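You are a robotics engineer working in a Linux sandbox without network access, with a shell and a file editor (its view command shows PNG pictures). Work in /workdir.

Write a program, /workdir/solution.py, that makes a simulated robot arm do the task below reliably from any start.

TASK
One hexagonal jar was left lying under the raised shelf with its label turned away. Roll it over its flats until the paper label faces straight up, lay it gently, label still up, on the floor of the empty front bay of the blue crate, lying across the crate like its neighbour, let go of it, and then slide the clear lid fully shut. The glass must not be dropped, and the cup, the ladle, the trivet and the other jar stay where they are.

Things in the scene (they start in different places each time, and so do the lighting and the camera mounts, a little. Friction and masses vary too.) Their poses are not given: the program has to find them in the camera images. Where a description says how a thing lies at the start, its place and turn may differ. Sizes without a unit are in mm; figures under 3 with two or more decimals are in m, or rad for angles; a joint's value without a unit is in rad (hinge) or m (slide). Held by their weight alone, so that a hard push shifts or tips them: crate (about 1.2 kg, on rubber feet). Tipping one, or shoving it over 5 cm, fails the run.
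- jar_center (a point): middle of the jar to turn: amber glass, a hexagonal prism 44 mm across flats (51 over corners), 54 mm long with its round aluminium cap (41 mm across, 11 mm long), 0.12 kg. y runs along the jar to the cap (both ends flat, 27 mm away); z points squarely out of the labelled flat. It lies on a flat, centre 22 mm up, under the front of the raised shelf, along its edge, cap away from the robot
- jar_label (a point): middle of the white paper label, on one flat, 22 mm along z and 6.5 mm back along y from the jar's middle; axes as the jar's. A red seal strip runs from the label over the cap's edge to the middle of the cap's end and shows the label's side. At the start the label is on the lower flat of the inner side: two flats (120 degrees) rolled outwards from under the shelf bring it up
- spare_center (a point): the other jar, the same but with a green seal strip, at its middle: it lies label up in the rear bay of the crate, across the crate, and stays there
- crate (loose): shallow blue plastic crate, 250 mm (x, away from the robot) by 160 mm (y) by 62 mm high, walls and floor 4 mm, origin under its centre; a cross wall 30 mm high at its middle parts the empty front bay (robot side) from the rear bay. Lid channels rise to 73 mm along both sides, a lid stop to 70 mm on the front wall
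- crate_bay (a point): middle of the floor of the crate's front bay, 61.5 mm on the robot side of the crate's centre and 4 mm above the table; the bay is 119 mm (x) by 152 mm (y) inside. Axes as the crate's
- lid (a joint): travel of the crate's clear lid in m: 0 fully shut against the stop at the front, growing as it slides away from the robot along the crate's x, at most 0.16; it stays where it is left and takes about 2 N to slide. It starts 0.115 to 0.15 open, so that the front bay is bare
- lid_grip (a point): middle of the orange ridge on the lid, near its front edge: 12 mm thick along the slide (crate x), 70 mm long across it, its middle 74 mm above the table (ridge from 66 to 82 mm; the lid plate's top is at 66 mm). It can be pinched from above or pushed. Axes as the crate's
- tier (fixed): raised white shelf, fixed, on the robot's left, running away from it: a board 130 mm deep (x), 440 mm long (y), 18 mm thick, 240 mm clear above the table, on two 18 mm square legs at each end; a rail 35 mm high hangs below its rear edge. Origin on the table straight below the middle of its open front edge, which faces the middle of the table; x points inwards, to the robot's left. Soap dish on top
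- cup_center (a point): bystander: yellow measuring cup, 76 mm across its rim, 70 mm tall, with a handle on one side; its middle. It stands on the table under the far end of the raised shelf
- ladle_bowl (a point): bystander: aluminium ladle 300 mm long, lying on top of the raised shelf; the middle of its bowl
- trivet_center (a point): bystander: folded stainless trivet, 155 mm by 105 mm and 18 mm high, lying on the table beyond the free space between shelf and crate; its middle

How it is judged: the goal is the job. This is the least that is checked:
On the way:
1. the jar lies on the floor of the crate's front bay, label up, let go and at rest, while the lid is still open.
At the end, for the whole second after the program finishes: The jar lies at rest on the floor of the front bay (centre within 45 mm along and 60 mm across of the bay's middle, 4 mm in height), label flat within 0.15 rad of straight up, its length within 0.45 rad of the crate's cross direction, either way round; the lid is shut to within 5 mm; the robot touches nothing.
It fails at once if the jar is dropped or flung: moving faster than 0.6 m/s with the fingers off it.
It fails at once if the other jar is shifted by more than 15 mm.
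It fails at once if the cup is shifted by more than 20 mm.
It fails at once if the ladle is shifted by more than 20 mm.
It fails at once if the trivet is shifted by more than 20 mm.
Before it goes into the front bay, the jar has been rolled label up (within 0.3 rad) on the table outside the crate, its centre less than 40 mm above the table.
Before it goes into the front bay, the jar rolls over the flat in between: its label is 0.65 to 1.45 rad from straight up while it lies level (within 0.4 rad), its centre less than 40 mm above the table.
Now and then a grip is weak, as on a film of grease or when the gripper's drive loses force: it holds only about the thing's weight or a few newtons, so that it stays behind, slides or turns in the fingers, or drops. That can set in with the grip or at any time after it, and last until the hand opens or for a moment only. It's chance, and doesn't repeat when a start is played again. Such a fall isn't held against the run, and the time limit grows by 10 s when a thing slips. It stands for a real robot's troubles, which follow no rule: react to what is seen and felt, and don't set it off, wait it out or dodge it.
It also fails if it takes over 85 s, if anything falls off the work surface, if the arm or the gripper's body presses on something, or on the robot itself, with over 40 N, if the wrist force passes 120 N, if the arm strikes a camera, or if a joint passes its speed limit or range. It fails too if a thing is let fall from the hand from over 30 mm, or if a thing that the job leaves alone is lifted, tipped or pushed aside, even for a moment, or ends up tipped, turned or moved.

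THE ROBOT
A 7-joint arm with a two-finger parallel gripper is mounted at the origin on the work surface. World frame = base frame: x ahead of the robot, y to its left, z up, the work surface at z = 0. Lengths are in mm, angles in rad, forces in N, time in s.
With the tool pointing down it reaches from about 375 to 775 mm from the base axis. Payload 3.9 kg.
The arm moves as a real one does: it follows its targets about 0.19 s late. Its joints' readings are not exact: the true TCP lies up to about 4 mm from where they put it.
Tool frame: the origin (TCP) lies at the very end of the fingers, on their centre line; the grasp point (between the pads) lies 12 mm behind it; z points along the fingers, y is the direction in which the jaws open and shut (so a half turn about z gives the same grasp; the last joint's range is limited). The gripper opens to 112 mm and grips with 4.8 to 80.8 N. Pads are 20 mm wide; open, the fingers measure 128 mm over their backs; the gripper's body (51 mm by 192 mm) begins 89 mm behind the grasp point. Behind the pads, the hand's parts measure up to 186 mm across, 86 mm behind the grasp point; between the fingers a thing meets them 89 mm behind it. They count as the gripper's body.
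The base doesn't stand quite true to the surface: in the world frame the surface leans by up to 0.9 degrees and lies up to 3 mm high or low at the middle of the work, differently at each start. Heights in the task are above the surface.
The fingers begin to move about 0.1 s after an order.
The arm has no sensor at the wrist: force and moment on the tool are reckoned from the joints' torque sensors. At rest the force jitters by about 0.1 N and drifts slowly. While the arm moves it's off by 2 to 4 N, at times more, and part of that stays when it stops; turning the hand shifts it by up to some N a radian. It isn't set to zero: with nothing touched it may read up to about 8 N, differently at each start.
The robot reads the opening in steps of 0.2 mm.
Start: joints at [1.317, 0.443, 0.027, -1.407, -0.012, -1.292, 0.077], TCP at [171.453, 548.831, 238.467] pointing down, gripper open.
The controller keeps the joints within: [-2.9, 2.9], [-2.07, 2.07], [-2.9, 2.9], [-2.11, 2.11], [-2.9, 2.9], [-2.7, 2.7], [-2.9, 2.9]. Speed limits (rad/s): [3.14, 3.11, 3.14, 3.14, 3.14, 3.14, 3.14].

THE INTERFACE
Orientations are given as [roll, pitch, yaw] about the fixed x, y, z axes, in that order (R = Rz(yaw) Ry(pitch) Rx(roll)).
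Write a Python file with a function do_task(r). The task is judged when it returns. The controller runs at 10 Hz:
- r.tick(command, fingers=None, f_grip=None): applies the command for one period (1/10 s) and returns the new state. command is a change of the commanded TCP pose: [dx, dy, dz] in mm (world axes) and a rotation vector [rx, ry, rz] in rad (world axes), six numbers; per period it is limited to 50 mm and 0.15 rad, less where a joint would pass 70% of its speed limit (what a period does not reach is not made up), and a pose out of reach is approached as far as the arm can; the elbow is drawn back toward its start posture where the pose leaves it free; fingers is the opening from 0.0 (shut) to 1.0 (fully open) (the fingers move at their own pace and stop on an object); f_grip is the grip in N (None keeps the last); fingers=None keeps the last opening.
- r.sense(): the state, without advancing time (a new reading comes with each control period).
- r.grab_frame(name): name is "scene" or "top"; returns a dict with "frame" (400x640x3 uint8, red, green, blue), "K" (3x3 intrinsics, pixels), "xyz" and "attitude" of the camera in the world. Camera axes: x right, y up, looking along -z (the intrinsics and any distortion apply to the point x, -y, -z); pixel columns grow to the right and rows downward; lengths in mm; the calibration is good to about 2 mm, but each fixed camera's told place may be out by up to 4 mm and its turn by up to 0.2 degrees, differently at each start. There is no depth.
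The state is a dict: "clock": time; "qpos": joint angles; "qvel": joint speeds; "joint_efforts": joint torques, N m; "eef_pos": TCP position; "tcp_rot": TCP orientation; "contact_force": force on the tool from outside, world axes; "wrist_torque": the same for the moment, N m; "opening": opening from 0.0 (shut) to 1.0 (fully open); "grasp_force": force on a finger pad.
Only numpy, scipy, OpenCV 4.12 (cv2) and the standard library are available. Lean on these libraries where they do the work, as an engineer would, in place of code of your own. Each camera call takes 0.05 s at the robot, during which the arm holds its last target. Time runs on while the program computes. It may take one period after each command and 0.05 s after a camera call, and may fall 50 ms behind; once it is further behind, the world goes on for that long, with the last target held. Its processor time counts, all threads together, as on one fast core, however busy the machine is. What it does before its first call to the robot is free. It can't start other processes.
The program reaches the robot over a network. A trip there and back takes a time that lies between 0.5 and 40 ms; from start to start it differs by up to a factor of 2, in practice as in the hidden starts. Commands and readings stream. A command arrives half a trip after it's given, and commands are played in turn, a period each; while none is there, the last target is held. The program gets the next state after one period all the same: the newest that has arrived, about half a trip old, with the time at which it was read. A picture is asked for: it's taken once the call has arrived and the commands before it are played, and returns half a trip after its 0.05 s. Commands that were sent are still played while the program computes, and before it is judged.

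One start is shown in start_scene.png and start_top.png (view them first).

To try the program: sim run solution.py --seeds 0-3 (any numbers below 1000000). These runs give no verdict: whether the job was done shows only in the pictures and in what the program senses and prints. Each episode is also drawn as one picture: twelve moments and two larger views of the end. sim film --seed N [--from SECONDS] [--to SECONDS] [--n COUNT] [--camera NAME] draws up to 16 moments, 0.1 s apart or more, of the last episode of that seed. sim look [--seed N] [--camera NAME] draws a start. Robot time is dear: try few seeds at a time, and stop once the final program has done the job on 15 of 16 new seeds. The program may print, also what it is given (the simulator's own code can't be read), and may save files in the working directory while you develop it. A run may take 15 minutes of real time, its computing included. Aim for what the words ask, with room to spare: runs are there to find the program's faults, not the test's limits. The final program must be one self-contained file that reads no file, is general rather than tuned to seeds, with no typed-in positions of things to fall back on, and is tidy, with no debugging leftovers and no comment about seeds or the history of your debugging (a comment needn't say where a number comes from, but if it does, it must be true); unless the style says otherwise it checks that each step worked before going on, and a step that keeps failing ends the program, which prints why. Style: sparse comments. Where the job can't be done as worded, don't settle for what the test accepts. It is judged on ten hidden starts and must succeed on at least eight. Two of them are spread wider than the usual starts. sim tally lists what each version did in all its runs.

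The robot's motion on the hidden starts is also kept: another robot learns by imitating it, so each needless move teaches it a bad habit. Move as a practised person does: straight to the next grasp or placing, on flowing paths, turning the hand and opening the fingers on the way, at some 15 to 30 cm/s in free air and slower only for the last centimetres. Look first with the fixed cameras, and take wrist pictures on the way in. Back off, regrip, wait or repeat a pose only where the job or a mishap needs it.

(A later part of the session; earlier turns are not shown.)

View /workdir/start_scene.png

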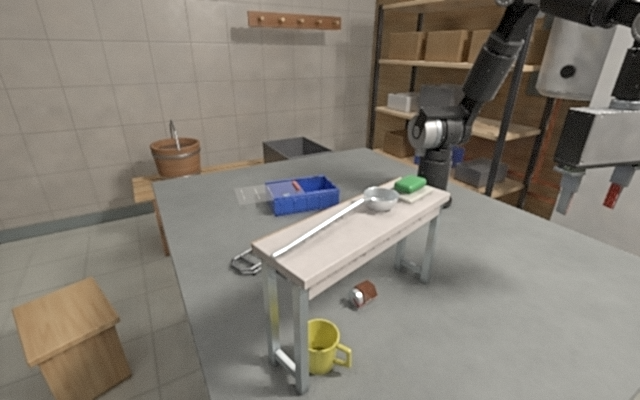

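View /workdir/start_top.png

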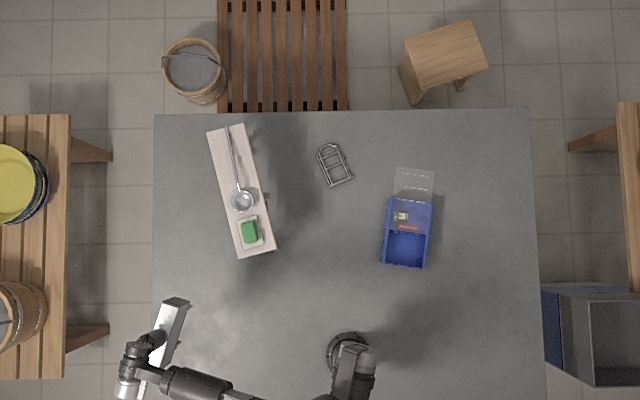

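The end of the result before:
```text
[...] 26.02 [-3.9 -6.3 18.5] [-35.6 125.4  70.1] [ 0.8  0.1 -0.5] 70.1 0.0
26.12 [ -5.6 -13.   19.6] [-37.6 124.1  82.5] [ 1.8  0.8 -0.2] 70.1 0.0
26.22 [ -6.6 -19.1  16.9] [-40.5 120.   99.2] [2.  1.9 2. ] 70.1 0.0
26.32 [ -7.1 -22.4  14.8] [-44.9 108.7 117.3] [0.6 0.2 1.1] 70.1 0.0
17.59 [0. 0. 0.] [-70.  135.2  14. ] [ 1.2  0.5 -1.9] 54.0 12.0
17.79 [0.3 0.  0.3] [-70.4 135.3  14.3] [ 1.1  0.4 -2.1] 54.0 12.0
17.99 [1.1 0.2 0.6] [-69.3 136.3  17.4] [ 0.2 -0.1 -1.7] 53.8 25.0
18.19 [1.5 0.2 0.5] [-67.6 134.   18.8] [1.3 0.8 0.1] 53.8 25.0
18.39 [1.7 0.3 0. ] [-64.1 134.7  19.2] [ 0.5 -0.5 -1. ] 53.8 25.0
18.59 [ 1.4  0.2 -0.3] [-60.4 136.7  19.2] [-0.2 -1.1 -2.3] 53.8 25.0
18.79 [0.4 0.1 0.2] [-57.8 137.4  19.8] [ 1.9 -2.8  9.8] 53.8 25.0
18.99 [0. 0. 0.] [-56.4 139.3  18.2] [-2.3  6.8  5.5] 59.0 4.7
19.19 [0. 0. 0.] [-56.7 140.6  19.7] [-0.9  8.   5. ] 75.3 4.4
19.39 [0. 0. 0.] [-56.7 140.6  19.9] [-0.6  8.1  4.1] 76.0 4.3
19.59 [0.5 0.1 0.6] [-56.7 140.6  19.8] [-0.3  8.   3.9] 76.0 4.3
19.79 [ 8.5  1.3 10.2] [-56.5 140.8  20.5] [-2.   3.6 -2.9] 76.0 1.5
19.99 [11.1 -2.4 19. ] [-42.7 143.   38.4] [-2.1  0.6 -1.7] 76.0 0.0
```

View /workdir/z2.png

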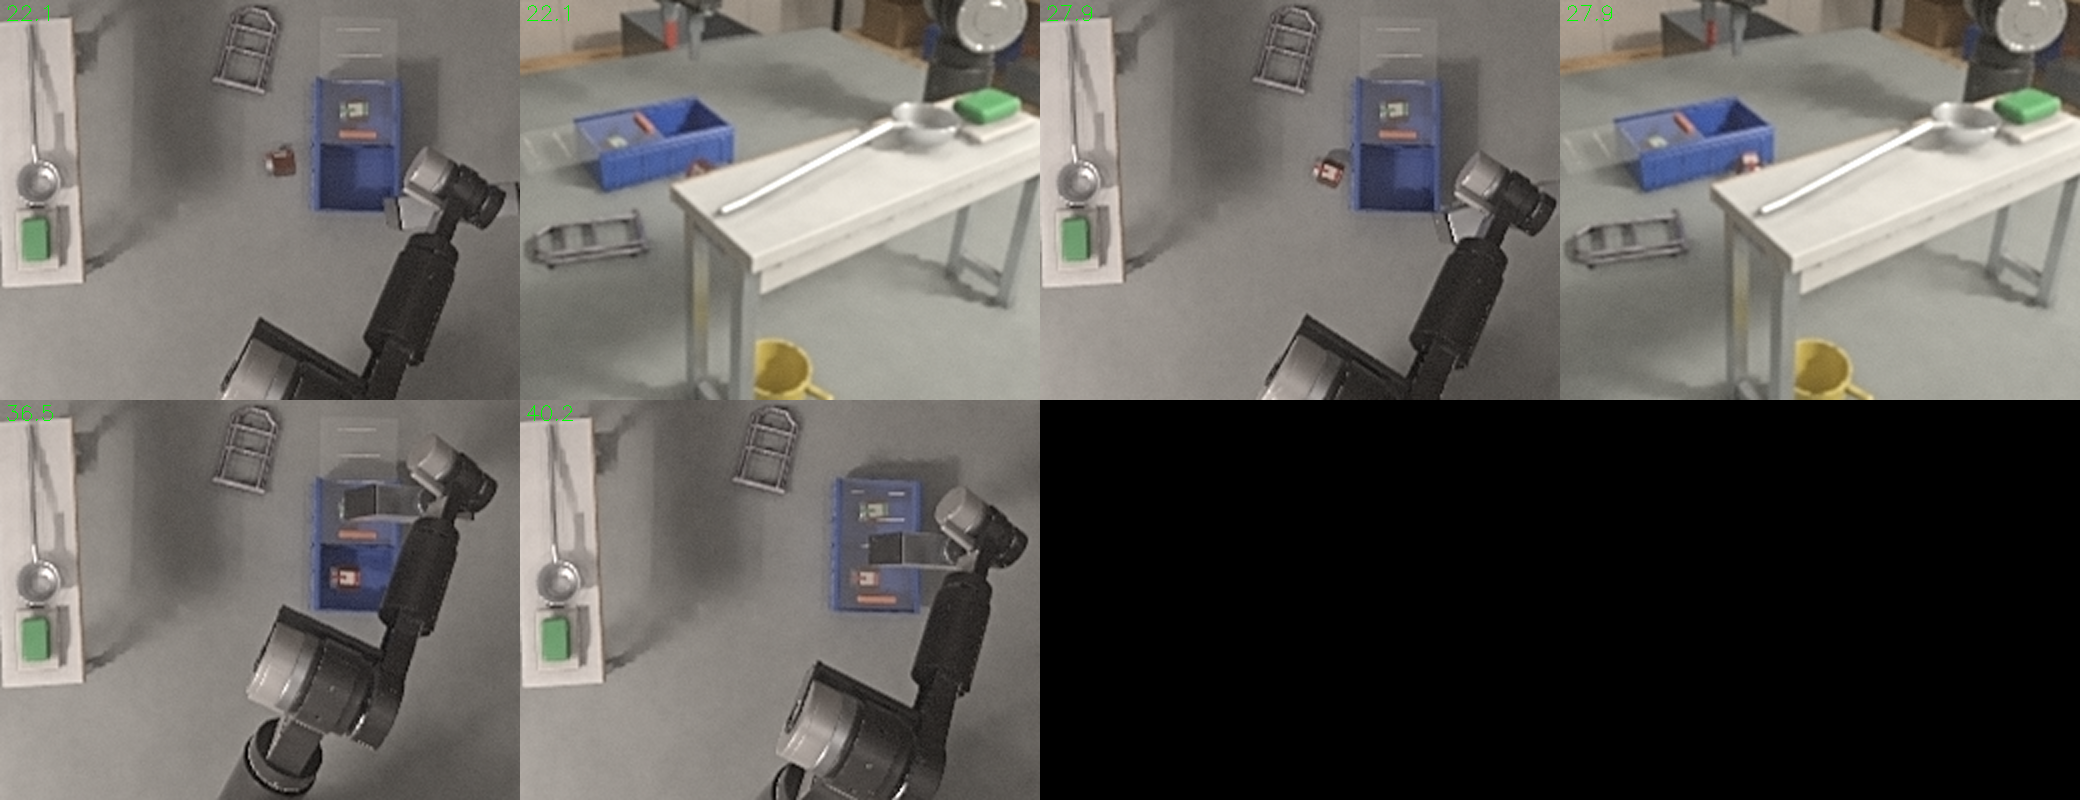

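```bash
cd /workdir && cat -n solution.py | sed -n 1,380p
```

```bash
cd /workdir && cat -n solution.py | sed -n 381,800p; sim tally | tail -30
```

```text
     1	"""Roll the jar label up, lay it in the crate's front bay and slide the lid shut.
     2	
     3	The jar is pinched by its ends and tipped over one edge at a time, then carried to the crate.
     4	After every step the fixed cameras say where it lies and where its label is.
     5	"""
     6	from collections import namedtuple
     7	from itertools import product
     8	
     9	import cv2
    10	import numpy as np
    11	from scipy.ndimage import map_coordinates
    12	from scipy.optimize import minimize
    13	from scipy.spatial.transform import Rotation
    14	
    15	cv2.setNumThreads(1)
    16	
    17	UP = np.array([0.0, 0.0, 1.0])
    18	FLAT = np.pi / 3
    19	JAR_R, JAR_SIDE, JAR_LEN = 22.0, 25.4, 54.0
    20	SHELF_DEPTH, SHELF_END, SHELF_UNDER, SHELF_TOP = 130.0, 220.0, 240.0, 258.0
    21	CRATE_END, CRATE_SIDE, CRATE_TOP, CRATE_FLOOR = 125.0, 80.0, 73.0, 4.0
    22	BAY_X, RIDGE_TOP, RIDGE_SHUT = -61.5, 82.0, -100.0
    23	
    24	SHOULDER, UPPER_ARM, FOREARM, WRIST_OFFSET, WRIST, TIP = 276.6, 465.6, 386.9, 46.3, 339.0, 12.0
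    25	PERIOD, FULL_OPEN = 0.1, 112.0
    26	FAST, NEAR, CREEP, TURN_RATE, TILT_RATE = 280.0, 130.0, 13.0, 1.35, 0.95
    27	TOUCH_GRIP, GRIP = 12.0, 25.0
    28	WIDE, LOOSE, SNUG = 96.0, 76.0, 70.0
    29	GRASP_ABOVE = 3.0
    30	TIP_ANGLE, SWERVE_SHARE = np.radians(45), 0.2
    31	PUSH_LEAN = 0.35
    32	
    33	# yaw points across the jar, with the cap to its left; the label is `turn` flats from the top, towards yaw.
    34	Jar = namedtuple("Jar", "x y z yaw turn")
    35	TURNS = (-2, -1, 0, 1, 2, 3)
    36	
    37	
    38	class Failure(Exception):
    39	    """The job cannot go on."""
    40	
    41	
    42	class Bump(Exception):
    43	    """The hand met something or fell behind its path."""
    44	
    45	
    46	class Slip(Exception):
    47	    """The jar is not between the fingers."""
    48	
    49	
    50	class Crosswise(Exception):
    51	    """The fingers closed on the jar's sides where its ends were expected."""
    52	
    53	
    54	def heading(yaw):
    55	    return np.array([np.cos(yaw), np.sin(yaw), 0.0])
    56	
    57	
    58	def wrap(angle, period=2 * np.pi):
    59	    return (angle + period / 2) % period - period / 2
    60	
    61	
    62	def corners(xs, ys, zs):
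    63	    return np.array(list(product(xs, ys, zs)), float)
    64	
    65	
    66	class Frame:
    67	    """A place and a turn on the table."""
    68	
    69	    def __init__(self, x, y, yaw):
    70	        self.origin, self.yaw = np.array([x, y, 0.0]), yaw
    71	        self.axes = np.array([heading(yaw), heading(yaw + np.pi / 2), UP])
    72	
    73	    def world(self, p):
    74	        return self.origin + np.asarray(p, float) @ self.axes
    75	
    76	    def local(self, p):
    77	        return (np.asarray(p, float) - self.origin) @ self.axes.T
    78	
    79	
    80	# ---------------------------------------------------------------- seeing
    81	
    82	class View:
    83	    """One camera picture with its calibration. shape_weight: how much the jar's dark shape counts beside its colour."""
    84	
    85	    def __init__(self, shot, shape_weight=0.1):
    86	        self.K, self.eye = shot["K"], shot["xyz"]
    87	        self.R = Rotation.from_euler("xyz", shot["attitude"]).as_matrix() * [1, -1, -1]
    88	        red, green, blue = cv2.split(cv2.log(shot["frame"].astype(np.float32) + 12))
    89	        self.light = (red + green + blue) / 3
    90	        self.red = red - green
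    91	        self.blue = blue - (red + green) / 2
    92	        yellow = cv2.blur(2 * green - red - blue, (3, 3)) > 0.4
    93	        self.shape_weight = shape_weight
    94	        self.visible = 1 - cv2.dilate(np.float32(yellow), np.ones((3, 3)))
    95	
    96	    def pixel(self, p):
    97	        c = (np.asarray(p, float) - self.eye) @ self.R @ self.K.T
    98	        return c[..., :2] / c[..., 2:]
    99	
   100	    def point(self, px, z):
   101	        px = np.asarray(px, float)
   102	        ray = np.concatenate([px, np.ones_like(px[..., :1])], -1) @ np.linalg.inv(self.K).T @ self.R.T
   103	        return self.eye + ray * (z - self.eye[2]) / ray[..., 2:]
   104	
   105	    def outline(self, points):
   106	        return cv2.convexHull(self.pixel(points).astype(np.float32))[:, 0]
   107	
   108	    def mask(self, points):
   109	        blank = np.zeros(self.red.shape, np.uint8)
   110	        return cv2.fillConvexPoly(blank, np.int32(np.round(self.outline(points))), 1) > 0
   111	
   112	    def hide(self, solids):
   113	        for points in solids:
   114	            self.visible[self.mask(points)] = 0
   115	        return self
   116	
   117	
   118	def sample(image, px):
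   119	    return map_coordinates(image, [px[..., 1], px[..., 0]], order=1, mode="nearest")
   120	
   121	
   122	def maximise(score, start, steps, rounds):
   123	    simplex = np.vstack([np.zeros(len(start)), np.eye(len(start))])
   124	    best = minimize(lambda u: -score(start + u * steps), simplex[0], method="Nelder-Mead",
   125	                    options=dict(initial_simplex=simplex, maxfev=rounds, xatol=0.03, fatol=1e-3))
   126	    return start + best.x * steps, -best.fun
   127	
   128	
   129	def edge_contrast(image, polygon, cap):
   130	    """Mean step in the image from outside to inside a convex polygon."""
   131	    side = np.roll(polygon, -1, 0) - polygon
   132	    length = np.linalg.norm(side, axis=1)
   133	    inward = (side[:, ::-1] * [-1, 1] / length[:, None])[:, None]
   134	    along = polygon[:, None] + side[:, None] * np.linspace(0.04, 0.96, 30)[:, None]
   135	    step = sample(image, along + inward) - sample(image, along - inward)
   136	    return np.average(np.tanh(step / cap).mean(1), weights=length)
   137	
   138	
   139	def find_shelf(top):
   140	    """Slide the board's outline over plan views of the left of the work area, then refine."""
   141	    light = cv2.GaussianBlur(top.light, (0, 0), 0.7)
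   142	    cell, size = 5.0, 200
   143	    w, h = round(SHELF_DEPTH / cell), round(2 * SHELF_END / cell)
   144	    square = np.float32([[0, 0], [size, 0], [size, size], [0, size]])
   145	    found = []
   146	    for yaw in np.pi / 2 + np.radians(np.arange(-50, 51, 2.5)):
   147	        plan = Frame(500, 330, yaw)
   148	        places = plan.world(np.c_[(square - size / 2) * cell, np.full(4, SHELF_TOP)])
   149	        warp = cv2.getPerspectiveTransform(np.float32(top.pixel(places)), square)
   150	        im = cv2.warpPerspective(light, warp, (size, size), borderMode=cv2.BORDER_REPLICATE)
   151	        gx = cv2.blur(np.clip(cv2.Sobel(im, -1, 1, 0), -0.6, 0.6), (1, h), anchor=(0, 0))
   152	        gy = cv2.blur(np.clip(cv2.Sobel(im, -1, 0, 1), -0.6, 0.6), (w, 1), anchor=(0, 0))
   153	        _, value, _, (u, v) = cv2.minMaxLoc(2 * (gx[:-h, :-w] - gx[:-h, w:]) + gy[:-h, :-w] - gy[h:, :-w])
   154	        found.append((value, *plan.world([(u - size / 2) * cell, (v + (h - size) / 2) * cell, 0])[:2], yaw))
   155	    board = corners((0, SHELF_DEPTH), (-SHELF_END, SHELF_END), (SHELF_TOP,))
   156	    pose, fit = maximise(lambda p: edge_contrast(light, top.outline(Frame(*p).world(board)), 0.25),
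   157	                         np.array(max(found)[1:]), np.array([3, 3, 0.015]), 100)
   158	    if fit < 0.25:
   159	        raise Failure("the shelf is not to be seen")
   160	    return Frame(*pose)
   161	
   162	
   163	def find_crate(top):
   164	    blue = cv2.GaussianBlur(top.blue, (0, 0), 0.7)
   165	    area = top.mask(corners((150, 900), (-620, 250), (0,)))
   166	    blob = np.uint8((blue > np.median(blue[area]) + 0.2) & area)
   167	    blob = cv2.morphologyEx(blob, cv2.MORPH_CLOSE, np.ones((5, 5), np.uint8))
   168	    contours = cv2.findContours(blob, cv2.RETR_EXTERNAL, cv2.CHAIN_APPROX_NONE)[0]
   169	    if not contours:
   170	        raise Failure("the crate is not to be seen")
   171	    rim = top.point(max(contours, key=cv2.contourArea)[:, 0], CRATE_TOP / 2)
   172	    (x, y), _, angle = cv2.minAreaRect(np.float32(rim[:, :2]))
   173	    box = corners((-CRATE_END, CRATE_END), (-CRATE_SIDE, CRATE_SIDE), (0, CRATE_TOP - 3))
   174	    pose, fit = maximise(lambda p: edge_contrast(blue, top.outline(Frame(*p).world(box)), 0.5),
   175	                         np.array([x, y, wrap(np.radians(angle), np.pi / 2)]), np.array([4, 4, 0.03]), 100)
   176	    if fit < 0.12:
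   177	        raise Failure("the crate's outline does not fit")
   178	    return Frame(*pose)
   179	
   180	
   181	def find_ridge(top, crate):
   182	    """Place of the lid's ridge along the crate, or None if it is hidden."""
   183	    xs, ys = np.arange(-140.0, 80.0), np.arange(-30.0, 31.0, 4)
   184	    px = top.pixel(crate.world(corners(xs, ys, (RIDGE_TOP - 3,))))
   185	    orange = (sample(top.red, px) * sample(top.visible, px)).reshape(len(xs), -1)
   186	    profile = np.median(orange, axis=1)
   187	    if profile.max() < 0.12:
   188	        return None
   189	    weight = np.maximum(profile - profile.max() / 2, 0) * (abs(xs - xs[profile.argmax()]) < 14)
   190	    return np.average(xs, weights=weight)
   191	
   192	
   193	def jar_model():
   194	    """Corners, normals and paint (redness, darkness, brightness) of the label-up jar's faces, glass first."""
   195	    amber, paper, metal, seal = (255, 255, 0), (0, 0, 255), (0, 0, 0), (255, 0, 0)
   196	
   197	    def prism(radius, y0, y1, n, paint):
   198	        angle = (np.arange(n) + 0.5) * 2 * np.pi / n
   199	        a, b = (np.c_[radius * np.sin(angle), np.full(n, y), radius * np.cos(angle)] for y in (y0, y1))
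   200	        sides = [([a[i - 1], a[i], b[i], b[i - 1]], (a[i - 1] + a[i]) * [1, 0, 1], paint) for i in range(n)]
   201	        return sides + [(a, (0, -1, 0), paint), (b, (0, 1, 0), paint)]
   202	
   203	    def patch(half, y0, y1, z, paint):
   204	        return [[-half, y0, z], [half, y0, z], [half, y1, z], [-half, y1, z]], UP, paint
   205	
   206	    glass = prism(JAR_SIDE, -27, 14, 6, amber) + [patch(11.5, -17, 11, JAR_R, paper), patch(4, 0, 15, JAR_R, seal)]
   207	    cap = prism(20.5, 16, 27, 12, metal) + [patch(5, 15, 27, 20.5, seal)]
   208	    cap += [([[-5, 27, 0], [5, 27, 0], [5, 27, 20.5], [-5, 27, 20.5]], (0, 1, 0), seal)]
   209	    points, normals, paints = zip(*glass, *cap)
   210	    padded = np.array([np.pad(face, ((0, 12 - len(face)), (0, 0)), mode="edge") for face in points], float)
   211	    return padded, np.array(normals, float), paints, len(glass)
   212	
   213	
   214	FACES, NORMALS, PAINTS, GLASS_FACES = jar_model()
   215	
   216	
   217	def draw_jar(view, jar, corner, size, fine=4):
   218	    axes = Rotation.from_euler("yz", [jar.turn * FLAT, jar.yaw]).as_matrix().T
   219	    eye = axes @ (view.eye - jar[:3])
   220	    facing = ((eye - FACES[:, 0]) * NORMALS).sum(1) > 0
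   221	    outlines = np.int32(((view.pixel(FACES @ axes + jar[:3]) - corner + 0.5) * fine - 0.5) * 16)
   222	    im = np.zeros((size * fine, size * fine, 3), np.uint8)
   223	    for i in np.roll(np.arange(len(FACES)), 0 if eye[1] > 15 else -GLASS_FACES):
   224	        if facing[i]:
   225	            cv2.fillConvexPoly(im, outlines[i], PAINTS[i], shift=4)
   226	    layers = cv2.split(np.float32(cv2.resize(im, (size, size), interpolation=cv2.INTER_AREA)) / 255)
   227	    return [cv2.GaussianBlur(layer, (0, 0), blur) for layer, blur in zip(layers, (1.2, 0.5, 0.5))]
   228	
   229	
   230	def explained(image, visible, pattern):
   231	    """At every shift, how much of the image's variation a pattern accounts for, and how much of it is in sight."""
   232	    def total(a, b):
   233	        return cv2.matchTemplate(a, b, cv2.TM_CCORR)
   234	
   235	    seen, window = (image - image.mean()) * visible, np.ones_like(pattern)
   236	    count, mass = total(visible, window) + 1e-3, total(visible, pattern)
   237	    covariance = total(seen, pattern) - total(seen, window) * mass / count
   238	    variance = total(visible, pattern ** 2) - mass ** 2 / count
   239	    return covariance * abs(covariance) / (variance + 1), mass / (pattern.sum() + 1e-3)
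   240	
   241	
   242	Match = namedtuple("Match", "score share fit jar")
   243	
   244	
   245	def match_jar(view, jar, across=0.0, along=0.0):
   246	    """Best match within some distance of a guess, with the share of the jar in sight and of the colour explained."""
   247	    scale = view.K[0, 0] / np.linalg.norm(view.eye - jar[:3])
   248	    size, slack = 2 * int(42 * scale) + 5, int(np.ceil(max(across, along) * scale))
   249	    middle = view.pixel(jar[:3])
   250	    corner = np.int32(np.round(middle)) - size // 2
   251	    span, centre = size + 2 * slack, tuple(map(float, corner + size // 2))
   252	    red, light, visible = (cv2.getRectSubPix(im, (span, span), centre) for im in (view.red, view.light, view.visible))
   253	    redness, darkness, brightness = draw_jar(view, jar, corner, size)
   254	    colour, share = explained(red, visible, redness)
   255	    dark = explained(-light, visible, darkness)[0]
   256	    bright = explained(light, visible, brightness)[0]
   257	    limit = np.maximum(colour, 0)
   258	    score = colour + view.shape_weight * np.clip(dark, 0, 3 * limit) + np.clip(0.4 * bright, -limit, limit)
   259	    places = view.point(middle + np.mgrid[-slack:slack + 1, -slack:slack + 1].T, jar.z)
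   260	    offsets = abs(Frame(jar.x, jar.y, jar.yaw).local(places)[..., :2])
   261	    _, value, _, (u, v) = cv2.minMaxLoc(score, np.uint8((offsets < [across + 0.1, along + 0.1]).all(-1)))
   262	    x, y, _ = places[v, u]
   263	    seen = red[v:v + size, u:u + size][visible[v:v + size, u:u + size] > 0]
   264	    fit = colour[v, u] / (seen.var() * seen.size + 1e-3) if seen.size else 0.0
   265	    return Match(value, share[v, u], fit, jar._replace(x=x, y=y))
   266	
   267	
   268	def polish(view, jar):
   269	    def placed(p):
   270	        return jar._replace(x=p[0], y=p[1], yaw=p[2])
   271	
   272	    p, _ = maximise(lambda p: match_jar(view, placed(p)).score, np.array([jar.x, jar.y, jar.yaw]),
   273	                    np.array([2, 2, 0.1]), 45)
   274	    return placed(p)
   275	
   276	
   277	def amber_spot(view, area, z):
   278	    """The place in an area that stands out most as a jar-sized red patch."""
   279	    sigma = 16 * view.K[0, 0] / np.linalg.norm(view.eye - area.mean(0))
   280	    inside = view.mask(area)
   281	    red = np.maximum(view.red - np.median(view.red[inside]), 0) * view.visible
   282	    blobs = cv2.GaussianBlur(red, (0, 0), sigma) - cv2.GaussianBlur(red, (0, 0), 2.5 * sigma)
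   283	    return view.point(cv2.minMaxLoc(blobs, np.uint8(inside))[3], z)
   284	
   285	
   286	def in_sight(match):
   287	    return match.score > 0.4 and match.share > 0.4 and match.fit > 0.3
   288	
   289	
   290	def identify(views, guesses, across, along, belief):
   291	    """(view, jar) wherever the guess that best fits all views together is in sight, the clearest first."""
   292	    weights = np.array([match_jar(view, guesses[0]).share ** 2 for view in views])
   293	    fits = [[match_jar(view, guess, across, along) for view in views] for guess in guesses]
   294	    scores = np.maximum([[match.score for match in matches] for matches in fits], 0) * weights
   295	    best = np.argmax(scores.sum(1) * [belief(guess.turn) for guess in guesses])
   296	    return [(views[i], fits[best][i].jar) for i in np.argsort(-scores[best]) if in_sight(fits[best][i])]
   297	
   298	
   299	# ---------------------------------------------------------------- moving
   300	# A hand pose is [x, y, z, yaw, tilt, lean]: the grasp point, with the wrist tilted towards yaw,
   301	# the jaws closing across yaw, and the wrist leant sideways to the right of yaw.
   302	
   303	def hand(place, yaw, tilt=0.0, lean=0.0):
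   304	    return np.r_[place, yaw, tilt, lean]
   305	
   306	
   307	def shifted(pose, by):
   308	    return np.r_[pose[:3] + by, pose[3:]]
   309	
   310	
   311	def attitude(pose):
   312	    return Rotation.from_euler("xyz", np.asarray(pose)[..., :2:-1] + [np.pi, 0, 0])
   313	
   314	
   315	def blend(start, legs, ease=0.5):
   316	    """Poses, one a period, along straight legs (pose, speed) with the corners and ends eased."""
   317	    poses = np.array([start] + [pose for pose, _ in legs])
   318	    step = np.diff(poses, axis=0)
   319	    spans = np.max([np.linalg.norm(step[:, :3], axis=1) / [speed for _, speed in legs],
   320	                    np.hypot(step[:, 3] / TURN_RATE, np.linalg.norm(step[:, 4:], axis=1) / TILT_RATE)], axis=0)
   321	    knots = np.r_[0, np.cumsum(spans + 1e-4)]
   322	    count = int(np.ceil((knots[-1] + ease) / PERIOD - 0.3))
   323	    times = np.linspace(0, knots[-1] + ease, count + 1)[1:, None] - np.linspace(0, ease, 21)
   324	    weights = np.sin(np.linspace(0, np.pi, 21))
   325	    return np.transpose([np.interp(times, knots, axis) @ weights / weights.sum() for axis in poses.T])
   326	
   327	
   328	def tipped(grasp, angle, swerve):
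   329	    """Hand pose once the jar, pinched at `grasp`, has veered by `swerve` and tipped by `angle` over its edge."""
   330	    edge, height = JAR_SIDE / 2, JAR_R + GRASP_ABOVE
   331	    ahead = edge + height * np.sin(angle) - edge * np.cos(angle)
   332	    rise = height * np.cos(angle) + edge * np.sin(angle) - height
   333	    return hand(grasp[:3] + ahead * heading(grasp[3] + swerve) + rise * UP, grasp[3] + swerve, grasp[4] + angle)
   334	
   335	
   336	def easy_yaw(yaw, place):
   337	    """The same direction, counted within half a turn of the arm's bearing to a place."""
   338	    bearing = np.arctan2(place[1], place[0])
   339	    return bearing + wrap(yaw - bearing)
   340	
   341	
   342	def strain(poses):
   343	    """A cost, scaled like mm, for poses that fold or stretch the elbow, straighten the wrist or wind it up."""
   344	    axis = attitude(poses).apply(UP)
   345	    wrist = poses[:, :3] - WRIST * axis - SHOULDER * UP
   346	    end = wrist
   347	    for _ in range(2):
   348	        span = np.linalg.norm(end, axis=1)
   349	        bearing = np.arctan2(end[:, 1], end[:, 0])
   350	        droop = np.arccos(np.clip((span ** 2 + FOREARM ** 2 - UPPER_ARM ** 2) / (2 * span * FOREARM), -1, 1))
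   351	        pitch = np.arcsin(end[:, 2] / span) - droop
   352	        hinge = np.cross(np.c_[np.cos(pitch) * np.cos(bearing), np.cos(pitch) * np.sin(bearing), np.sin(pitch)], axis)
   353	        bend = np.linalg.norm(hinge, axis=1) + 1e-6
   354	        end = wrist + WRIST_OFFSET * hinge / bend[:, None]
   355	    span = np.linalg.norm(end, axis=1)
   356	    limits = [0.5 * (435 - span), 0.06 * (490 - span), 0.5 * (span - 825), 25 * (0.55 - bend),
   357	              50 * (abs(bearing - poses[:, 3]) - 2.7)]
   358	    return np.maximum(limits, 0).sum(0)
   359	
   360	
   361	def hand_spheres(gap, laden):
   362	    """Centres and radii, margins included, of spheres that outline the hand."""
   363	    xs, ys, zs = (-25.5, 25.5), (-96, 96), (-193, -89)
   364	    body = np.vstack([corners(xs, np.linspace(*ys, 9), zs), corners(xs, ys, np.linspace(*zs, 8))])
   365	    link = corners((0,), (0,), np.arange(-310, -200, 18))
   366	    fingers = corners((-6, 6), (-gap / 2 - 4, gap / 2 + 4), np.arange(8, -90, -19))
   367	    parts = [(body, 20), (link, 45), (np.array([[0, 0, -WRIST]]), 60), (fingers, 13)]
   368	    parts += [(np.zeros((1, 3)), 48)] * laden
   369	    return np.vstack([p for p, _ in parts]), np.concatenate([np.full(len(p), r) for p, r in parts])
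   370	
   371	
   372	class Arm:
   373	    def __init__(self, robot):
   374	        self.robot = robot
   375	        self.state = robot.sense()
   376	        self.target = self.pose()
   377	        self.idle_force = self.force()
   378	        self.width, self.grip = FULL_OPEN, GRIP
   379	
   380	    def pose(self):
```

```text
   381	        rot = Rotation.from_euler("xyz", self.state["tcp_rot"])
   382	        lean, tilt, yaw = (rot * Rotation.from_euler("x", np.pi)).as_euler("xyz")
   383	        place = self.state["eef_pos"] - rot.apply(TIP * UP)
   384	        return hand(place, easy_yaw(yaw, place), tilt, lean)
   385	
   386	    def force(self):
   387	        return np.array(self.state["contact_force"])
   388	
   389	    def gap(self):
   390	        return self.state["opening"] * FULL_OPEN
   391	
   392	    def holding(self):
   393	        return 42 < self.gap() < JAR_LEN + 4
   394	
   395	    def solids(self):
   396	        pose, half = self.pose(), self.gap() / 2
   397	        parts = [corners((-28, 28), (-98, 98), (-195, -86))]
   398	        parts += [corners((-14, 14), (side * (half - 3), side * (half + 11)), (-89, 15)) for side in (-1, 1)]
   399	        return [pose[:3] + attitude(pose).apply(part) for part in parts]
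   400	
   401	    def step(self, pose):
   402	        """Command a pose, or as much of the way there as one period allows."""
   403	        way = pose - self.target
   404	        pose = self.target + way / max(1, np.linalg.norm(way[:3]) / 45, np.linalg.norm(way[3:]) / 0.145)
   405	        old, new = attitude(self.target), attitude(pose)
   406	        move = pose[:3] - self.target[:3] + new.apply(TIP * UP) - old.apply(TIP * UP)
   407	        self.state = self.robot.tick(np.r_[move, (new * old.inv()).as_rotvec()],
   408	                                     fingers=self.width / FULL_OPEN, f_grip=self.grip)
   409	        self.target = pose
   410	
   411	    def hold(self, periods):
   412	        for _ in range(periods):
   413	            self.step(self.target)
   414	
   415	    def resync(self):
   416	        """At rest, adopt the true pose if a joint limit has cut commands short."""
   417	        error = self.pose() - self.target
   418	        if np.linalg.norm(error[:3]) > 8 or abs(error[3:]).max() > 0.04:
   419	            self.target = self.pose()
   420	
   421	    def give_way(self):
   422	        """Take back the part of the commanded path that the arm has not yet run."""
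   423	        self.step(self.pose())
   424	
   425	    def follow(self, poses, laden=False):
   426	        for i, pose in enumerate(poses):
   427	            self.step(pose)
   428	            if laden and not self.holding():
   429	                raise Slip
   430	            if i < 4:
   431	                continue
   432	            bumped = np.linalg.norm(self.force() - self.idle_force) > 22
   433	            if bumped or abs(self.pose() - poses[i - 2])[3:].max() > 0.12:
   434	                for _ in range(6):
   435	                    self.step(poses[i - 4] if bumped else pose)
   436	                self.resync()
   437	                raise Bump
   438	
   439	    def let_go(self):
   440	        self.width = max(self.width, SNUG)
   441	        self.give_way()
   442	        self.hold(2)
   443	
   444	    def pinch(self):
   445	        """Close on the jar. Returns the vertical force reading from just before the touch."""
   446	        self.width, self.grip = 0.0, TOUCH_GRIP
   447	        self.hold(2)
   448	        free = self.force()[2]
   449	        for _ in range(10):
   450	            before = self.gap()
   451	            self.hold(1)
   452	            if self.gap() > JAR_LEN + 8:
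   453	                free = self.force()[2]
   454	            if before - self.gap() < 3:
   455	                break
   456	        self.resync()
   457	        return free
   458	
   459	    def tip_over(self, swerve, free):
   460	        """Tip the pinched jar past its balance point, keeping its edge lightly on the table, and let go."""
   461	        grasp = self.target
   462	
   463	        def excess():
   464	            return np.interp(self.force()[2] - free, (0, 4, 40), (-0.8, 0, 2.4))
   465	
   466	        # A Kalman filter tracks the height correction a + b sin(angle) that an off-centre pinch calls for.
   467	        fix, spread = np.array([excess(), 0.0]), np.diag([1.0, 4.0]) ** 2
   468	        sent = [(np.array([1.0, 0.0]), 0.0)] * 2
   469	        path = blend(np.zeros(6), [(hand(0 * UP, swerve, share * TIP_ANGLE), FAST) for share in (SWERVE_SHARE, 1)])
   470	        for i, (veer, turned) in enumerate(path[:, 3:5]):
   471	            if i == 2:
   472	                self.grip = GRIP
   473	            if i == len(path) - 1:
   474	                self.width = LOOSE
   475	            basis = np.array([1.0, np.sin(turned)])
   476	            sent.append((basis, np.clip(basis @ fix, -7, 10)))
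   477	            self.step(shifted(tipped(grasp, turned, veer), sent[-1][1] * UP))
   478	            basis, lift = sent[-3]
   479	            spread[0, 0] += 0.03
   480	            gain = spread @ basis / (basis @ spread @ basis + 0.3)
   481	            fix = fix + gain * (lift + excess() - basis @ fix)
   482	            spread = spread - np.outer(gain, basis @ spread)
   483	        self.hold(3)
   484	        self.resync()
   485	
   486	
   487	# ---------------------------------------------------------------- the job
   488	
   489	class Job:
   490	    def __init__(self, robot):
   491	        self.robot, self.arm = robot, Arm(robot)
   492	        top = View(robot.grab_frame("top"))
   493	        self.shelf, self.crate = find_shelf(top), find_crate(top)
   494	        self.ridge = find_ridge(top, self.crate)
   495	        if self.ridge is None:
   496	            raise Failure("the lid's ridge is not to be seen")
   497	        self.out = -self.shelf.axes[0]
   498	        self.table_rise = 0.0
   499	        ends, sides, lid = (-SHELF_END, SHELF_END), (-CRATE_SIDE, CRATE_SIDE), (self.ridge - 22, self.ridge + 230)
   500	        self.board = self.shelf.world(np.vstack([corners((-5, SHELF_DEPTH), ends, (SHELF_UNDER, SHELF_TOP)),
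   501	                                                 corners((SHELF_DEPTH - 8,), ends, (SHELF_UNDER - 35,))]))
   502	        self.lid = self.crate.world(corners(lid, sides, (CRATE_TOP, RIDGE_TOP)))
   503	        self.obstacles = [
   504	            (self.shelf, (0, -SHELF_END, SHELF_UNDER), (SHELF_DEPTH, SHELF_END, SHELF_TOP)),
   505	            (self.shelf, (20, -SHELF_END - 30, SHELF_TOP), (SHELF_DEPTH, SHELF_END, SHELF_TOP + 45)),
   506	            (self.shelf, (3, -SHELF_END, 0), (SHELF_DEPTH, 24 - SHELF_END, SHELF_UNDER)),
   507	            (self.shelf, (3, SHELF_END - 24, 0), (SHELF_DEPTH, SHELF_END, SHELF_UNDER)),
   508	            (self.crate, (-CRATE_END, -CRATE_SIDE, 0), (CRATE_END, 4 - CRATE_SIDE, CRATE_TOP)),
   509	            (self.crate, (-CRATE_END, CRATE_SIDE - 4, 0), (CRATE_END, CRATE_SIDE, CRATE_TOP)),
   510	            (self.crate, (-CRATE_END, -CRATE_SIDE, 0), (4 - CRATE_END, CRATE_SIDE, CRATE_TOP)),
   511	            (self.crate, (-2, -CRATE_SIDE, 0), (2, CRATE_SIDE, 30)),
   512	            (self.crate, (lid[0], -CRATE_SIDE, 0), (lid[1], CRATE_SIDE, CRATE_TOP)),
   513	            (self.crate, (self.ridge - 6, -35, 0), (self.ridge + 6, 35, RIDGE_TOP))]
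   514	
   515	    # -- where the jar is
   516	
   517	    def look(self, name, shape_weight=0.1):
   518	        return View(self.robot.grab_frame(name), shape_weight).hide([self.board, self.lid, *self.arm.solids()])
   519	
   520	    def in_bay(self, jar):
   521	        x, y, _ = self.crate.local(jar[:3])
   522	        return -CRATE_END < x < 0 and abs(y) < CRATE_SIDE
   523	
   524	    def stowed(self, jar):
   525	        return self.in_bay(jar) and jar.turn == 0 and abs(wrap(jar.yaw - self.crate.yaw, np.pi)) < 0.3
   526	
   527	    def first_sight(self):
   528	        scene = View(self.robot.grab_frame("scene"))
   529	        place = amber_spot(scene, self.shelf.world(corners((-10, 90), (-120, 160), (JAR_R,))), JAR_R)
   530	        match = match_jar(scene, Jar(*place, wrap(self.shelf.yaw - np.pi), -2), 20, 20)
   531	        if not in_sight(match):
   532	            raise Failure("the jar is not to be seen under the shelf")
   533	        return polish(scene, match.jar)
   534	
   535	    def check_roll(self, expected):
   536	        """See whether the jar, still between the open fingers, has rolled on to its next flat."""
   537	        # Faint evidence neither declares the label up nor reverses the way of rolling.
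   538	        side = np.cos(expected.yaw - self.arm.target[3])
   539	        seen = identify([self.look("scene"), self.look("top")], [expected._replace(turn=turn) for turn in TURNS], 34, 15,
   540	                        lambda turn: 1.15 if turn * side < 0 or turn == 3 else 1.0 if turn else 1.1)
   541	        if not seen:
   542	            return self.search(expected)
   543	        ahead, jar = heading(self.arm.target[3]), seen[0][1]
   544	        # Between the fingers the jar looks a few mm further on than it is.
   545	        shift = np.interp(np.subtract(jar[:3], expected[:3]) @ ahead, (-34, -8, 0, 17, 34), (-36, -12, 0, 6, 25))
   546	        return Jar(*(expected[:3] + shift * ahead), expected.yaw, jar.turn)
   547	
   548	    def check_bay(self, expected):
   549	        guesses = [expected._replace(yaw=expected.yaw + skew, turn=turn) for skew in (0, -0.5, 0.5) for turn in (0, -1, 1, 3)]
   550	        seen = identify([self.look("top")], guesses, 30, 30, lambda turn: 1.0 if turn else 0.85)
   551	        return seen[0][1] if seen and self.stowed(seen[0][1]) else self.search(expected)
   552	
   553	    def search(self, last):
   554	        """Find the jar anywhere in the work area."""
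   555	        area = np.vstack([self.shelf.world(corners((80,), (-110, SHELF_END + 100), (JAR_R,))),
   556	                          self.crate.world(corners((-300, 200), (-220,), (JAR_R,)))])
   557	        for swing in (0.5, 0.9):
   558	            self.step_aside(last, swing)
   559	            views = [self.look("top", 0.6), self.look("scene")]
   560	            for view in views:
   561	                spot = Jar(*amber_spot(view, area, JAR_R), 0, 0)
   562	                spot = spot._replace(z=JAR_R + CRATE_FLOOR * self.in_bay(spot))
   563	                guesses = [spot._replace(yaw=yaw, turn=turn)
   564	                           for yaw in np.arange(-np.pi, np.pi, np.pi / 8) for turn in TURNS]
   565	                seen = identify(views[:1] if self.in_bay(spot) else views, guesses, 18, 18,
   566	                                lambda turn: 1.0 if turn else 0.9)
   567	                if seen:
   568	                    return polish(*seen[0])
   569	        raise Failure("the jar is not to be seen")
   570	
   571	    # -- planning
   572	
   573	    def intrusion(self, poses, gap, laden=False):
   574	        """How deep, in mm, the hand with its margins reaches into the shelf or the crate at each pose."""
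   575	        centres, radii = hand_spheres(gap, laden)
   576	        points = poses[:, None, :3] + centres @ attitude(poses).as_matrix().transpose(0, 2, 1)
   577	        local = {frame: np.float32(frame.local(points)) for frame in (self.shelf, self.crate)}
   578	        depth = np.zeros(len(poses))
   579	        for frame, low, high in self.obstacles:
   580	            away = local[frame] - np.clip(local[frame], np.float32(low), np.float32(high))
   581	            depth = np.maximum(depth, (radii - np.sqrt(np.einsum("ijk,ijk->ij", away, away))).max(1))
   582	        return depth
   583	
   584	    def trouble(self, poses, gap):
   585	        poses = np.array(poses)
   586	        return self.intrusion(poses, gap) + strain(poses)
   587	
   588	    def route(self, goal, gap, laden=False):
   589	        """The shortest clear path that lifts off, crosses over and comes down on the goal."""
   590	        def above(pose, distance):
   591	            slant = 0.0 if laden else np.clip(pose[4] + 0.3 * (pose[4] > 0.1), -0.5, 0.7)
   592	            return shifted(pose, distance * (np.sin(slant) * heading(pose[3]) + np.cos(slant) * UP))
   593	
   594	        start = self.arm.target
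   595	        behind_shelf = self.shelf.local(start[:3])[0] > 60 and start[2] > 150
   596	        lift_off = (above(start, 8), 60) if laden else (above(start, np.clip(125 - start[2], 0, 80)), FAST)
   597	        near = above(goal, 25 if laden else 50)
   598	        routes = []
   599	        for height, leave, part, enter in product((345, 375) if behind_shelf else (75, 135, 147, 165),
   600	                                                  (0,) if behind_shelf else (0, 50, 100),
   601	                                                  (0.6, 0.4, 0.2, 0.0), (0, 40, 80, 120, 170)):
   602	            a = shifted(lift_off[0], leave * self.out + 22 * laden * UP)
   603	            c = shifted(near, enter * self.out)
   604	            c[2] = max(height, near[2])
   605	            b = a + part * (c - a)
   606	            b[2] = max(c[2], a[2])
   607	            poses = np.array([lift_off[0], a, b, c, near])
   608	            routes.append((np.linalg.norm(np.diff(poses[:, :3], axis=0), axis=1).sum(), poses[1:]))
   609	        allowed = self.intrusion(np.array([start, goal]), gap, laden).max() + 2
   610	        best = (np.inf, None)
   611	        for _, vias in sorted(routes, key=lambda route: route[0]):
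   612	            if self.intrusion(vias, gap, laden).max() < min(best[0], allowed + 12):
   613	                path = blend(start, [lift_off] + [(via, FAST) for via in vias] + [(goal, NEAR)])
   614	                depth = self.intrusion(path, gap, laden).max()
   615	                if depth <= allowed:
   616	                    return path
   617	                best = min(best, (depth, path), key=lambda option: option[0])
   618	        if best[0] > allowed + 10:
   619	            raise Failure("there is no clear way for the hand")
   620	        return best[1]
   621	
   622	    def travel(self, goal, gap):
   623	        self.arm.width = gap
   624	        self.arm.follow(self.route(goal, gap))
   625	
   626	    def step_aside(self, place, swing):
   627	        """Swing the arm out of the top camera's line of sight to a place."""
   628	        bearing = min(np.arctan2(place[1], place[0]), 0.3) - swing
   629	        yaw = np.clip(self.arm.target[3], bearing - 1.5, bearing + 1.5)
   630	        self.travel(hand(540 * heading(bearing) + 170 * UP, yaw), self.arm.width)
   631	        self.arm.hold(2)
   632	        self.arm.resync()
   633	
   634	    def take(self, jar, grasp):
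   635	        """Pinch the jar, just turning about it if it is already between the fingers. Returns the idle force."""
   636	        arm = self.arm
   637	        x, y, z = Frame(*grasp[[0, 1, 3]]).local(arm.target[:3]) - grasp[2] * UP
   638	        if np.hypot(x, z) < 45 and abs(y) < 6 and abs(grasp[3] - arm.target[3]) < 0.1 and arm.width >= LOOSE:
   639	            arm.follow(blend(arm.target, [(grasp, NEAR)], 0.4))
   640	        else:
   641	            self.travel(grasp, min((WIDE, 84.0, SNUG), key=lambda gap: round(self.intrusion(grasp[None], gap)[0] / 3)))
   642	        free = arm.pinch()
   643	        if not arm.holding():
   644	            raise Slip
   645	        if arm.gap() < JAR_LEN - 1.8 and abs(np.cos(grasp[3] - jar.yaw)) > 0.7:
   646	            raise Crosswise
   647	        return free
   648	
   649	    # -- steps
   650	
   651	    def plan_roll(self, jar):
   652	        """Grasp and swerve for rolling the label a flat nearer the top, or None if the jar must be moved first."""
   653	        place = jar[:3] + GRASP_ABOVE * UP
   654	        outward = wrap(self.shelf.yaw - np.pi)
   655	        way = outward + wrap(jar.yaw - outward, np.pi)
   656	        right_way = jar.turn == 3 or jar.turn * np.cos(jar.yaw - way) < 0
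   657	        depth, along, _ = self.shelf.local(place)
   658	        if not right_way or abs(way - outward) > 1.0 or depth < -120 or abs(along) > 160:
   659	            return None
   660	        grasps = np.array([hand(place, way + skew, tilt) for skew in (0, 0.1, 0.2) for tilt in np.arange(0.2, 0.52, 0.03)])
   661	        at_grasp = self.trouble(grasps, LOOSE)
   662	        costs = at_grasp + 15 * grasps[:, 4] + 35 * (grasps[:, 3] - way)
   663	        options = list(product(np.argsort(costs)[:8], np.arange(-2, 7) * 0.15))
   664	        veered, ends = (np.array([tipped(grasps[i], share * TIP_ANGLE, swerve) for i, swerve in options])
   665	                        for share in (SWERVE_SHARE, 1))
   666	        on_way = np.maximum(self.trouble(veered, LOOSE), self.trouble(ends, LOOSE))
   667	        # Tilting the wrist towards the base swings the whole arm about, so the jar is turned away from that first.
   668	        inward = np.maximum(np.arctan2(jar.y, jar.x) - ends[:, 3] - 2.05, 0)
   669	        best = np.argmin(on_way + 12 * inward + [costs[i] + 3 * abs(swerve) for i, swerve in options])
   670	        i, swerve = options[best]
   671	        return (grasps[i], swerve) if max(at_grasp[i], on_way[best]) < 25 else None
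   672	
   673	    def roll(self, jar, grasp, swerve):
   674	        arm = self.arm
   675	        free = self.take(jar, grasp)
   676	        grasp = arm.target
   677	        arm.tip_over(swerve, free)
   678	        x, y, _ = grasp[:3] + JAR_SIDE * heading(grasp[3] + swerve)
   679	        return self.check_roll(Jar(x, y, jar.z, jar.yaw + wrap(grasp[3] - jar.yaw, np.pi) + swerve, 0))
   680	
   681	    def plan_carry(self, jar, place, yaws):
   682	        """Hand poses for picking the jar up and for laying it down at a place with one of the yaws."""
   683	        options = list(product(yaws, np.arange(4) * np.pi / 2, np.arange(-0.3, 0.6, 0.03)))
   684	        grasps = np.array([hand(jar[:3] + GRASP_ABOVE * UP, easy_yaw(jar.yaw + skew, jar), tilt) for _, skew, tilt in options])
   685	        goals = np.array([hand(place + GRASP_ABOVE * UP, easy_yaw(yaw + skew, place), tilt) for yaw, skew, tilt in options])
   686	        at_grasp = self.trouble(grasps, SNUG)
   687	        by_the_sides = abs(np.sin(grasps[:, 3] - jar.yaw))
   688	        turning = abs(grasps[:, 3] - self.arm.target[3]) + abs(goals[:, 3] - grasps[:, 3])
   689	        best = np.argmin(at_grasp + self.trouble(goals, LOOSE) + 10 * abs(grasps[:, 4]) + 6 * by_the_sides + 2 * turning
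   690	                         + 3 * abs(goals[:, 3] - self.crate.yaw) * self.in_bay(place))
   691	        if at_grasp[best] > 25:
   692	            raise Failure("the jar lies where the fingers cannot get round it")
   693	        return grasps[best], goals[best]
   694	
   695	    def bring_over(self, goal):
   696	        """Carry the pinched jar to just above a goal."""
   697	        arm = self.arm
   698	        for _ in range(3):
   699	            try:
   700	                return arm.follow(self.route(shifted(goal, 13 * UP), JAR_LEN, laden=True)[:-1], laden=True)
   701	            except Bump:
   702	                # A jar that has slid down the fingers touches down early.
   703	                if np.linalg.norm(arm.target[:2] - goal[:2]) < 12:
   704	                    return arm.follow(blend(arm.target, [(np.r_[goal[:2], arm.target[2], goal[3:]], NEAR)]))
   705	        raise Failure("the way with the jar is blocked")
   706	
   707	    def carry(self, jar, place, yaws):
   708	        """Move the jar to a place and lay it down by feel. Returns how it should then lie."""
   709	        arm = self.arm
   710	        grasp, goal = self.plan_carry(jar, place, yaws)
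   711	        self.take(jar, grasp)
   712	        arm.grip = GRIP
   713	        self.bring_over(goal)
   714	        free = arm.force()[2]
   715	        while arm.force()[2] - free < 4 and arm.target[2] > goal[2] - 18:
   716	            arm.follow([np.r_[goal[:2], arm.target[2] - CREEP * PERIOD, goal[3:]]], laden=True)
   717	        # Half of the height difference between picking and placing is put down to the table at the crate.
   718	        self.table_rise = np.clip((arm.pose()[2] - goal[2]) / 2, -3, 3)
   719	        arm.width = LOOSE
   720	        arm.step(np.r_[goal[:2], arm.pose()[2], goal[3:]])
   721	        arm.hold(1)
   722	        return Jar(*place, jar.yaw + goal[3] - grasp[3], jar.turn)
   723	
   724	    def fetch(self, jar):
   725	        """Move the jar to the free space before the shelf, turned so that rolling outwards brings the label up."""
   726	        place = self.shelf.world([-15, 30, JAR_R])
   727	        outward = max(wrap(self.shelf.yaw - np.pi), np.arctan2(place[1], place[0]) - 2.05)
   728	        yaws = [outward] * (jar.turn < 0 or jar.turn == 3) + [outward + np.pi] * (jar.turn > 0)
   729	        return self.carry(jar, place, yaws)
   730	
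   731	    def stow(self, jar):
   732	        place = self.crate.world([BAY_X, 0, JAR_R + CRATE_FLOOR])
   733	        laid = self.carry(jar, place, [self.crate.yaw, self.crate.yaw + np.pi])
   734	        self.get_behind_ridge(0.0)
   735	        return self.check_bay(laid)
   736	
   737	    def pusher(self, x, above):
   738	        """Fingertips at a place along the lid. The hand leans so that the forearm leaves the bay in sight."""
   739	        pose = hand(self.crate.world([x, -10, RIDGE_TOP - 7.5 + self.table_rise + above]), self.crate.yaw, 0, PUSH_LEAN)
   740	        return shifted(pose, -attitude(pose).apply(TIP * UP))
   741	
   742	    def get_behind_ridge(self, above):
   743	        arm, x = self.arm, self.ridge + 38
   744	        over = self.pusher(x, 30)
   745	        lifted = np.r_[arm.target[:2], max(over[2], arm.target[2]), arm.target[3:]]
   746	        path = blend(arm.target, [(lifted, 220), (over, FAST), (self.pusher(x, above), NEAR)])
   747	        clear = np.argmax(path[:, 2] > 90)
   748	        arm.follow(path[:clear])
   749	        arm.width = 0.0
   750	        arm.follow(path[clear:])
   751	
   752	    def push_lid(self, above, further):
   753	        """Push the ridge until the lid is felt to stop, then lift away. False if no stop was felt."""
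   754	        arm, along = self.arm, self.crate.axes[0]
   755	        shut = RIDGE_SHUT + 18
   756	        free, felt, lift, stopped = arm.force()[2], [], 0.0, False
   757	        legs = [(self.pusher(max(self.ridge + 12, shut + 14), above), 90), (self.pusher(shut + 13, above), 160),
   758	                (self.pusher(shut - 12 - further, above), CREEP)]
   759	        for pose in blend(arm.target, legs, 0.4):
   760	            arm.step(shifted(pose, lift * UP))
   761	            lift += 1.0 * (arm.force()[2] - free > 8)
   762	            # The crate slides at little more than twice the lid's force; the finger pad feels that step best.
   763	            felt.append((max(arm.state["grasp_force"], 1.0), arm.force() @ along))
   764	            pad, wrist = felt[-1] - np.median(felt[-7:], axis=0)
   765	            stopped = self.crate.local(arm.state["eef_pos"])[0] < shut + 18 and (pad > 0.45 or wrist > 5)
   766	            if stopped:
   767	                break
   768	        arm.give_way()
   769	        arm.follow(blend(arm.target, [(shifted(arm.target, 10 * along), NEAR),
   770	                                      (shifted(arm.target, 70 * along + 40 * UP), 200)], 0.4))
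   771	        return stopped
   772	
   773	    def shut_lid(self):
   774	        """Slide the lid shut, starting from behind its ridge."""
   775	        above, further = 0.0, 0.0
   776	        for attempt in range(3):
   777	            if attempt or self.arm.target[2] > 120:
   778	                self.get_behind_ridge(above)
   779	            stopped = self.push_lid(above, further)
   780	            ridge = find_ridge(View(self.robot.grab_frame("top")).hide(self.arm.solids()[1:]), self.crate)
   781	            if ridge is None:
   782	                if stopped:
   783	                    return
   784	                self.step_aside(self.crate.origin, 0.5)
   785	                ridge = find_ridge(View(self.robot.grab_frame("top")), self.crate)
   786	                if ridge is None:
   787	                    raise Failure("the lid's ridge is not to be seen after the push")
   788	            if ridge < RIDGE_SHUT + (7 if stopped else -3):
   789	                return
   790	            self.ridge = ridge
   791	            if ridge > RIDGE_SHUT + 20:
   792	                above -= 3.5
   793	            else:
   794	                further += 6
   795	        raise Failure("the lid does not shut")
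   796	
   797	    def advance(self, jar):
   798	        """Take the next step for the jar as it lies and return how it lies afterwards."""
   799	        try:
   800	            if jar.turn == 0:
versions 1-4: 20 runs
version 5, dbg.py: 3 runs, on seeds 8,10,13; peak wrist force 38 N, highest fall 3 mm, largest shift of a thing to be left alone 15 mm
version 6, dbg.py: 4 runs, on seeds 7,11-13; peak wrist force 41 N, highest fall 0 mm, largest shift of a thing to be left alone 2 mm
version 7, dbg.py: 5 runs, on seeds 5,7,9,13,15; peak wrist force 40 N, highest fall 0 mm, largest shift of a thing to be left alone 4 mm
version 8, dbg.py: 1 runs, on seeds 4; peak wrist force 22 N, highest fall 0 mm, largest shift of a thing to be left alone 3 mm
version 9, dbg.py: 1 runs, on seeds 6; peak wrist force 37 N, highest fall 0 mm, largest shift of a thing to be left alone 0 mm
version 10, dbg.py: 1 runs, on seeds 14; peak wrist force 35 N, highest fall 0 mm, largest shift of a thing to be left alone 0 mm
version 11, dbg.py: 1 runs, on seeds 3; peak wrist force 41 N, highest fall 114 mm, largest shift of a thing to be left alone 34 mm
version 12, dbg.py: 1 runs, on seeds 2; peak wrist force 25 N, highest fall 0 mm, largest shift of a thing to be left alone 2 mm
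version 13, dbg.py: 1 runs, on seeds 6; peak wrist force 51 N, highest fall 0 mm, largest shift of a thing to be left alone 55 mm
version 14, dbg.py: 1 runs, on seeds 14; peak wrist force 98 N, highest fall 5 mm, largest shift of a thing to be left alone 306 mm
version 15, dbg.py: 1 runs, on seeds 6; peak wrist force 61 N, highest fall 1 mm, largest shift of a thing to be left alone 8 mm
version 16, dbg.py: 1 runs, on seeds 14; peak wrist force 42 N, highest fall 0 mm, largest shift of a thing to be left alone 2 mm
The program as it stands hasn't run.
```

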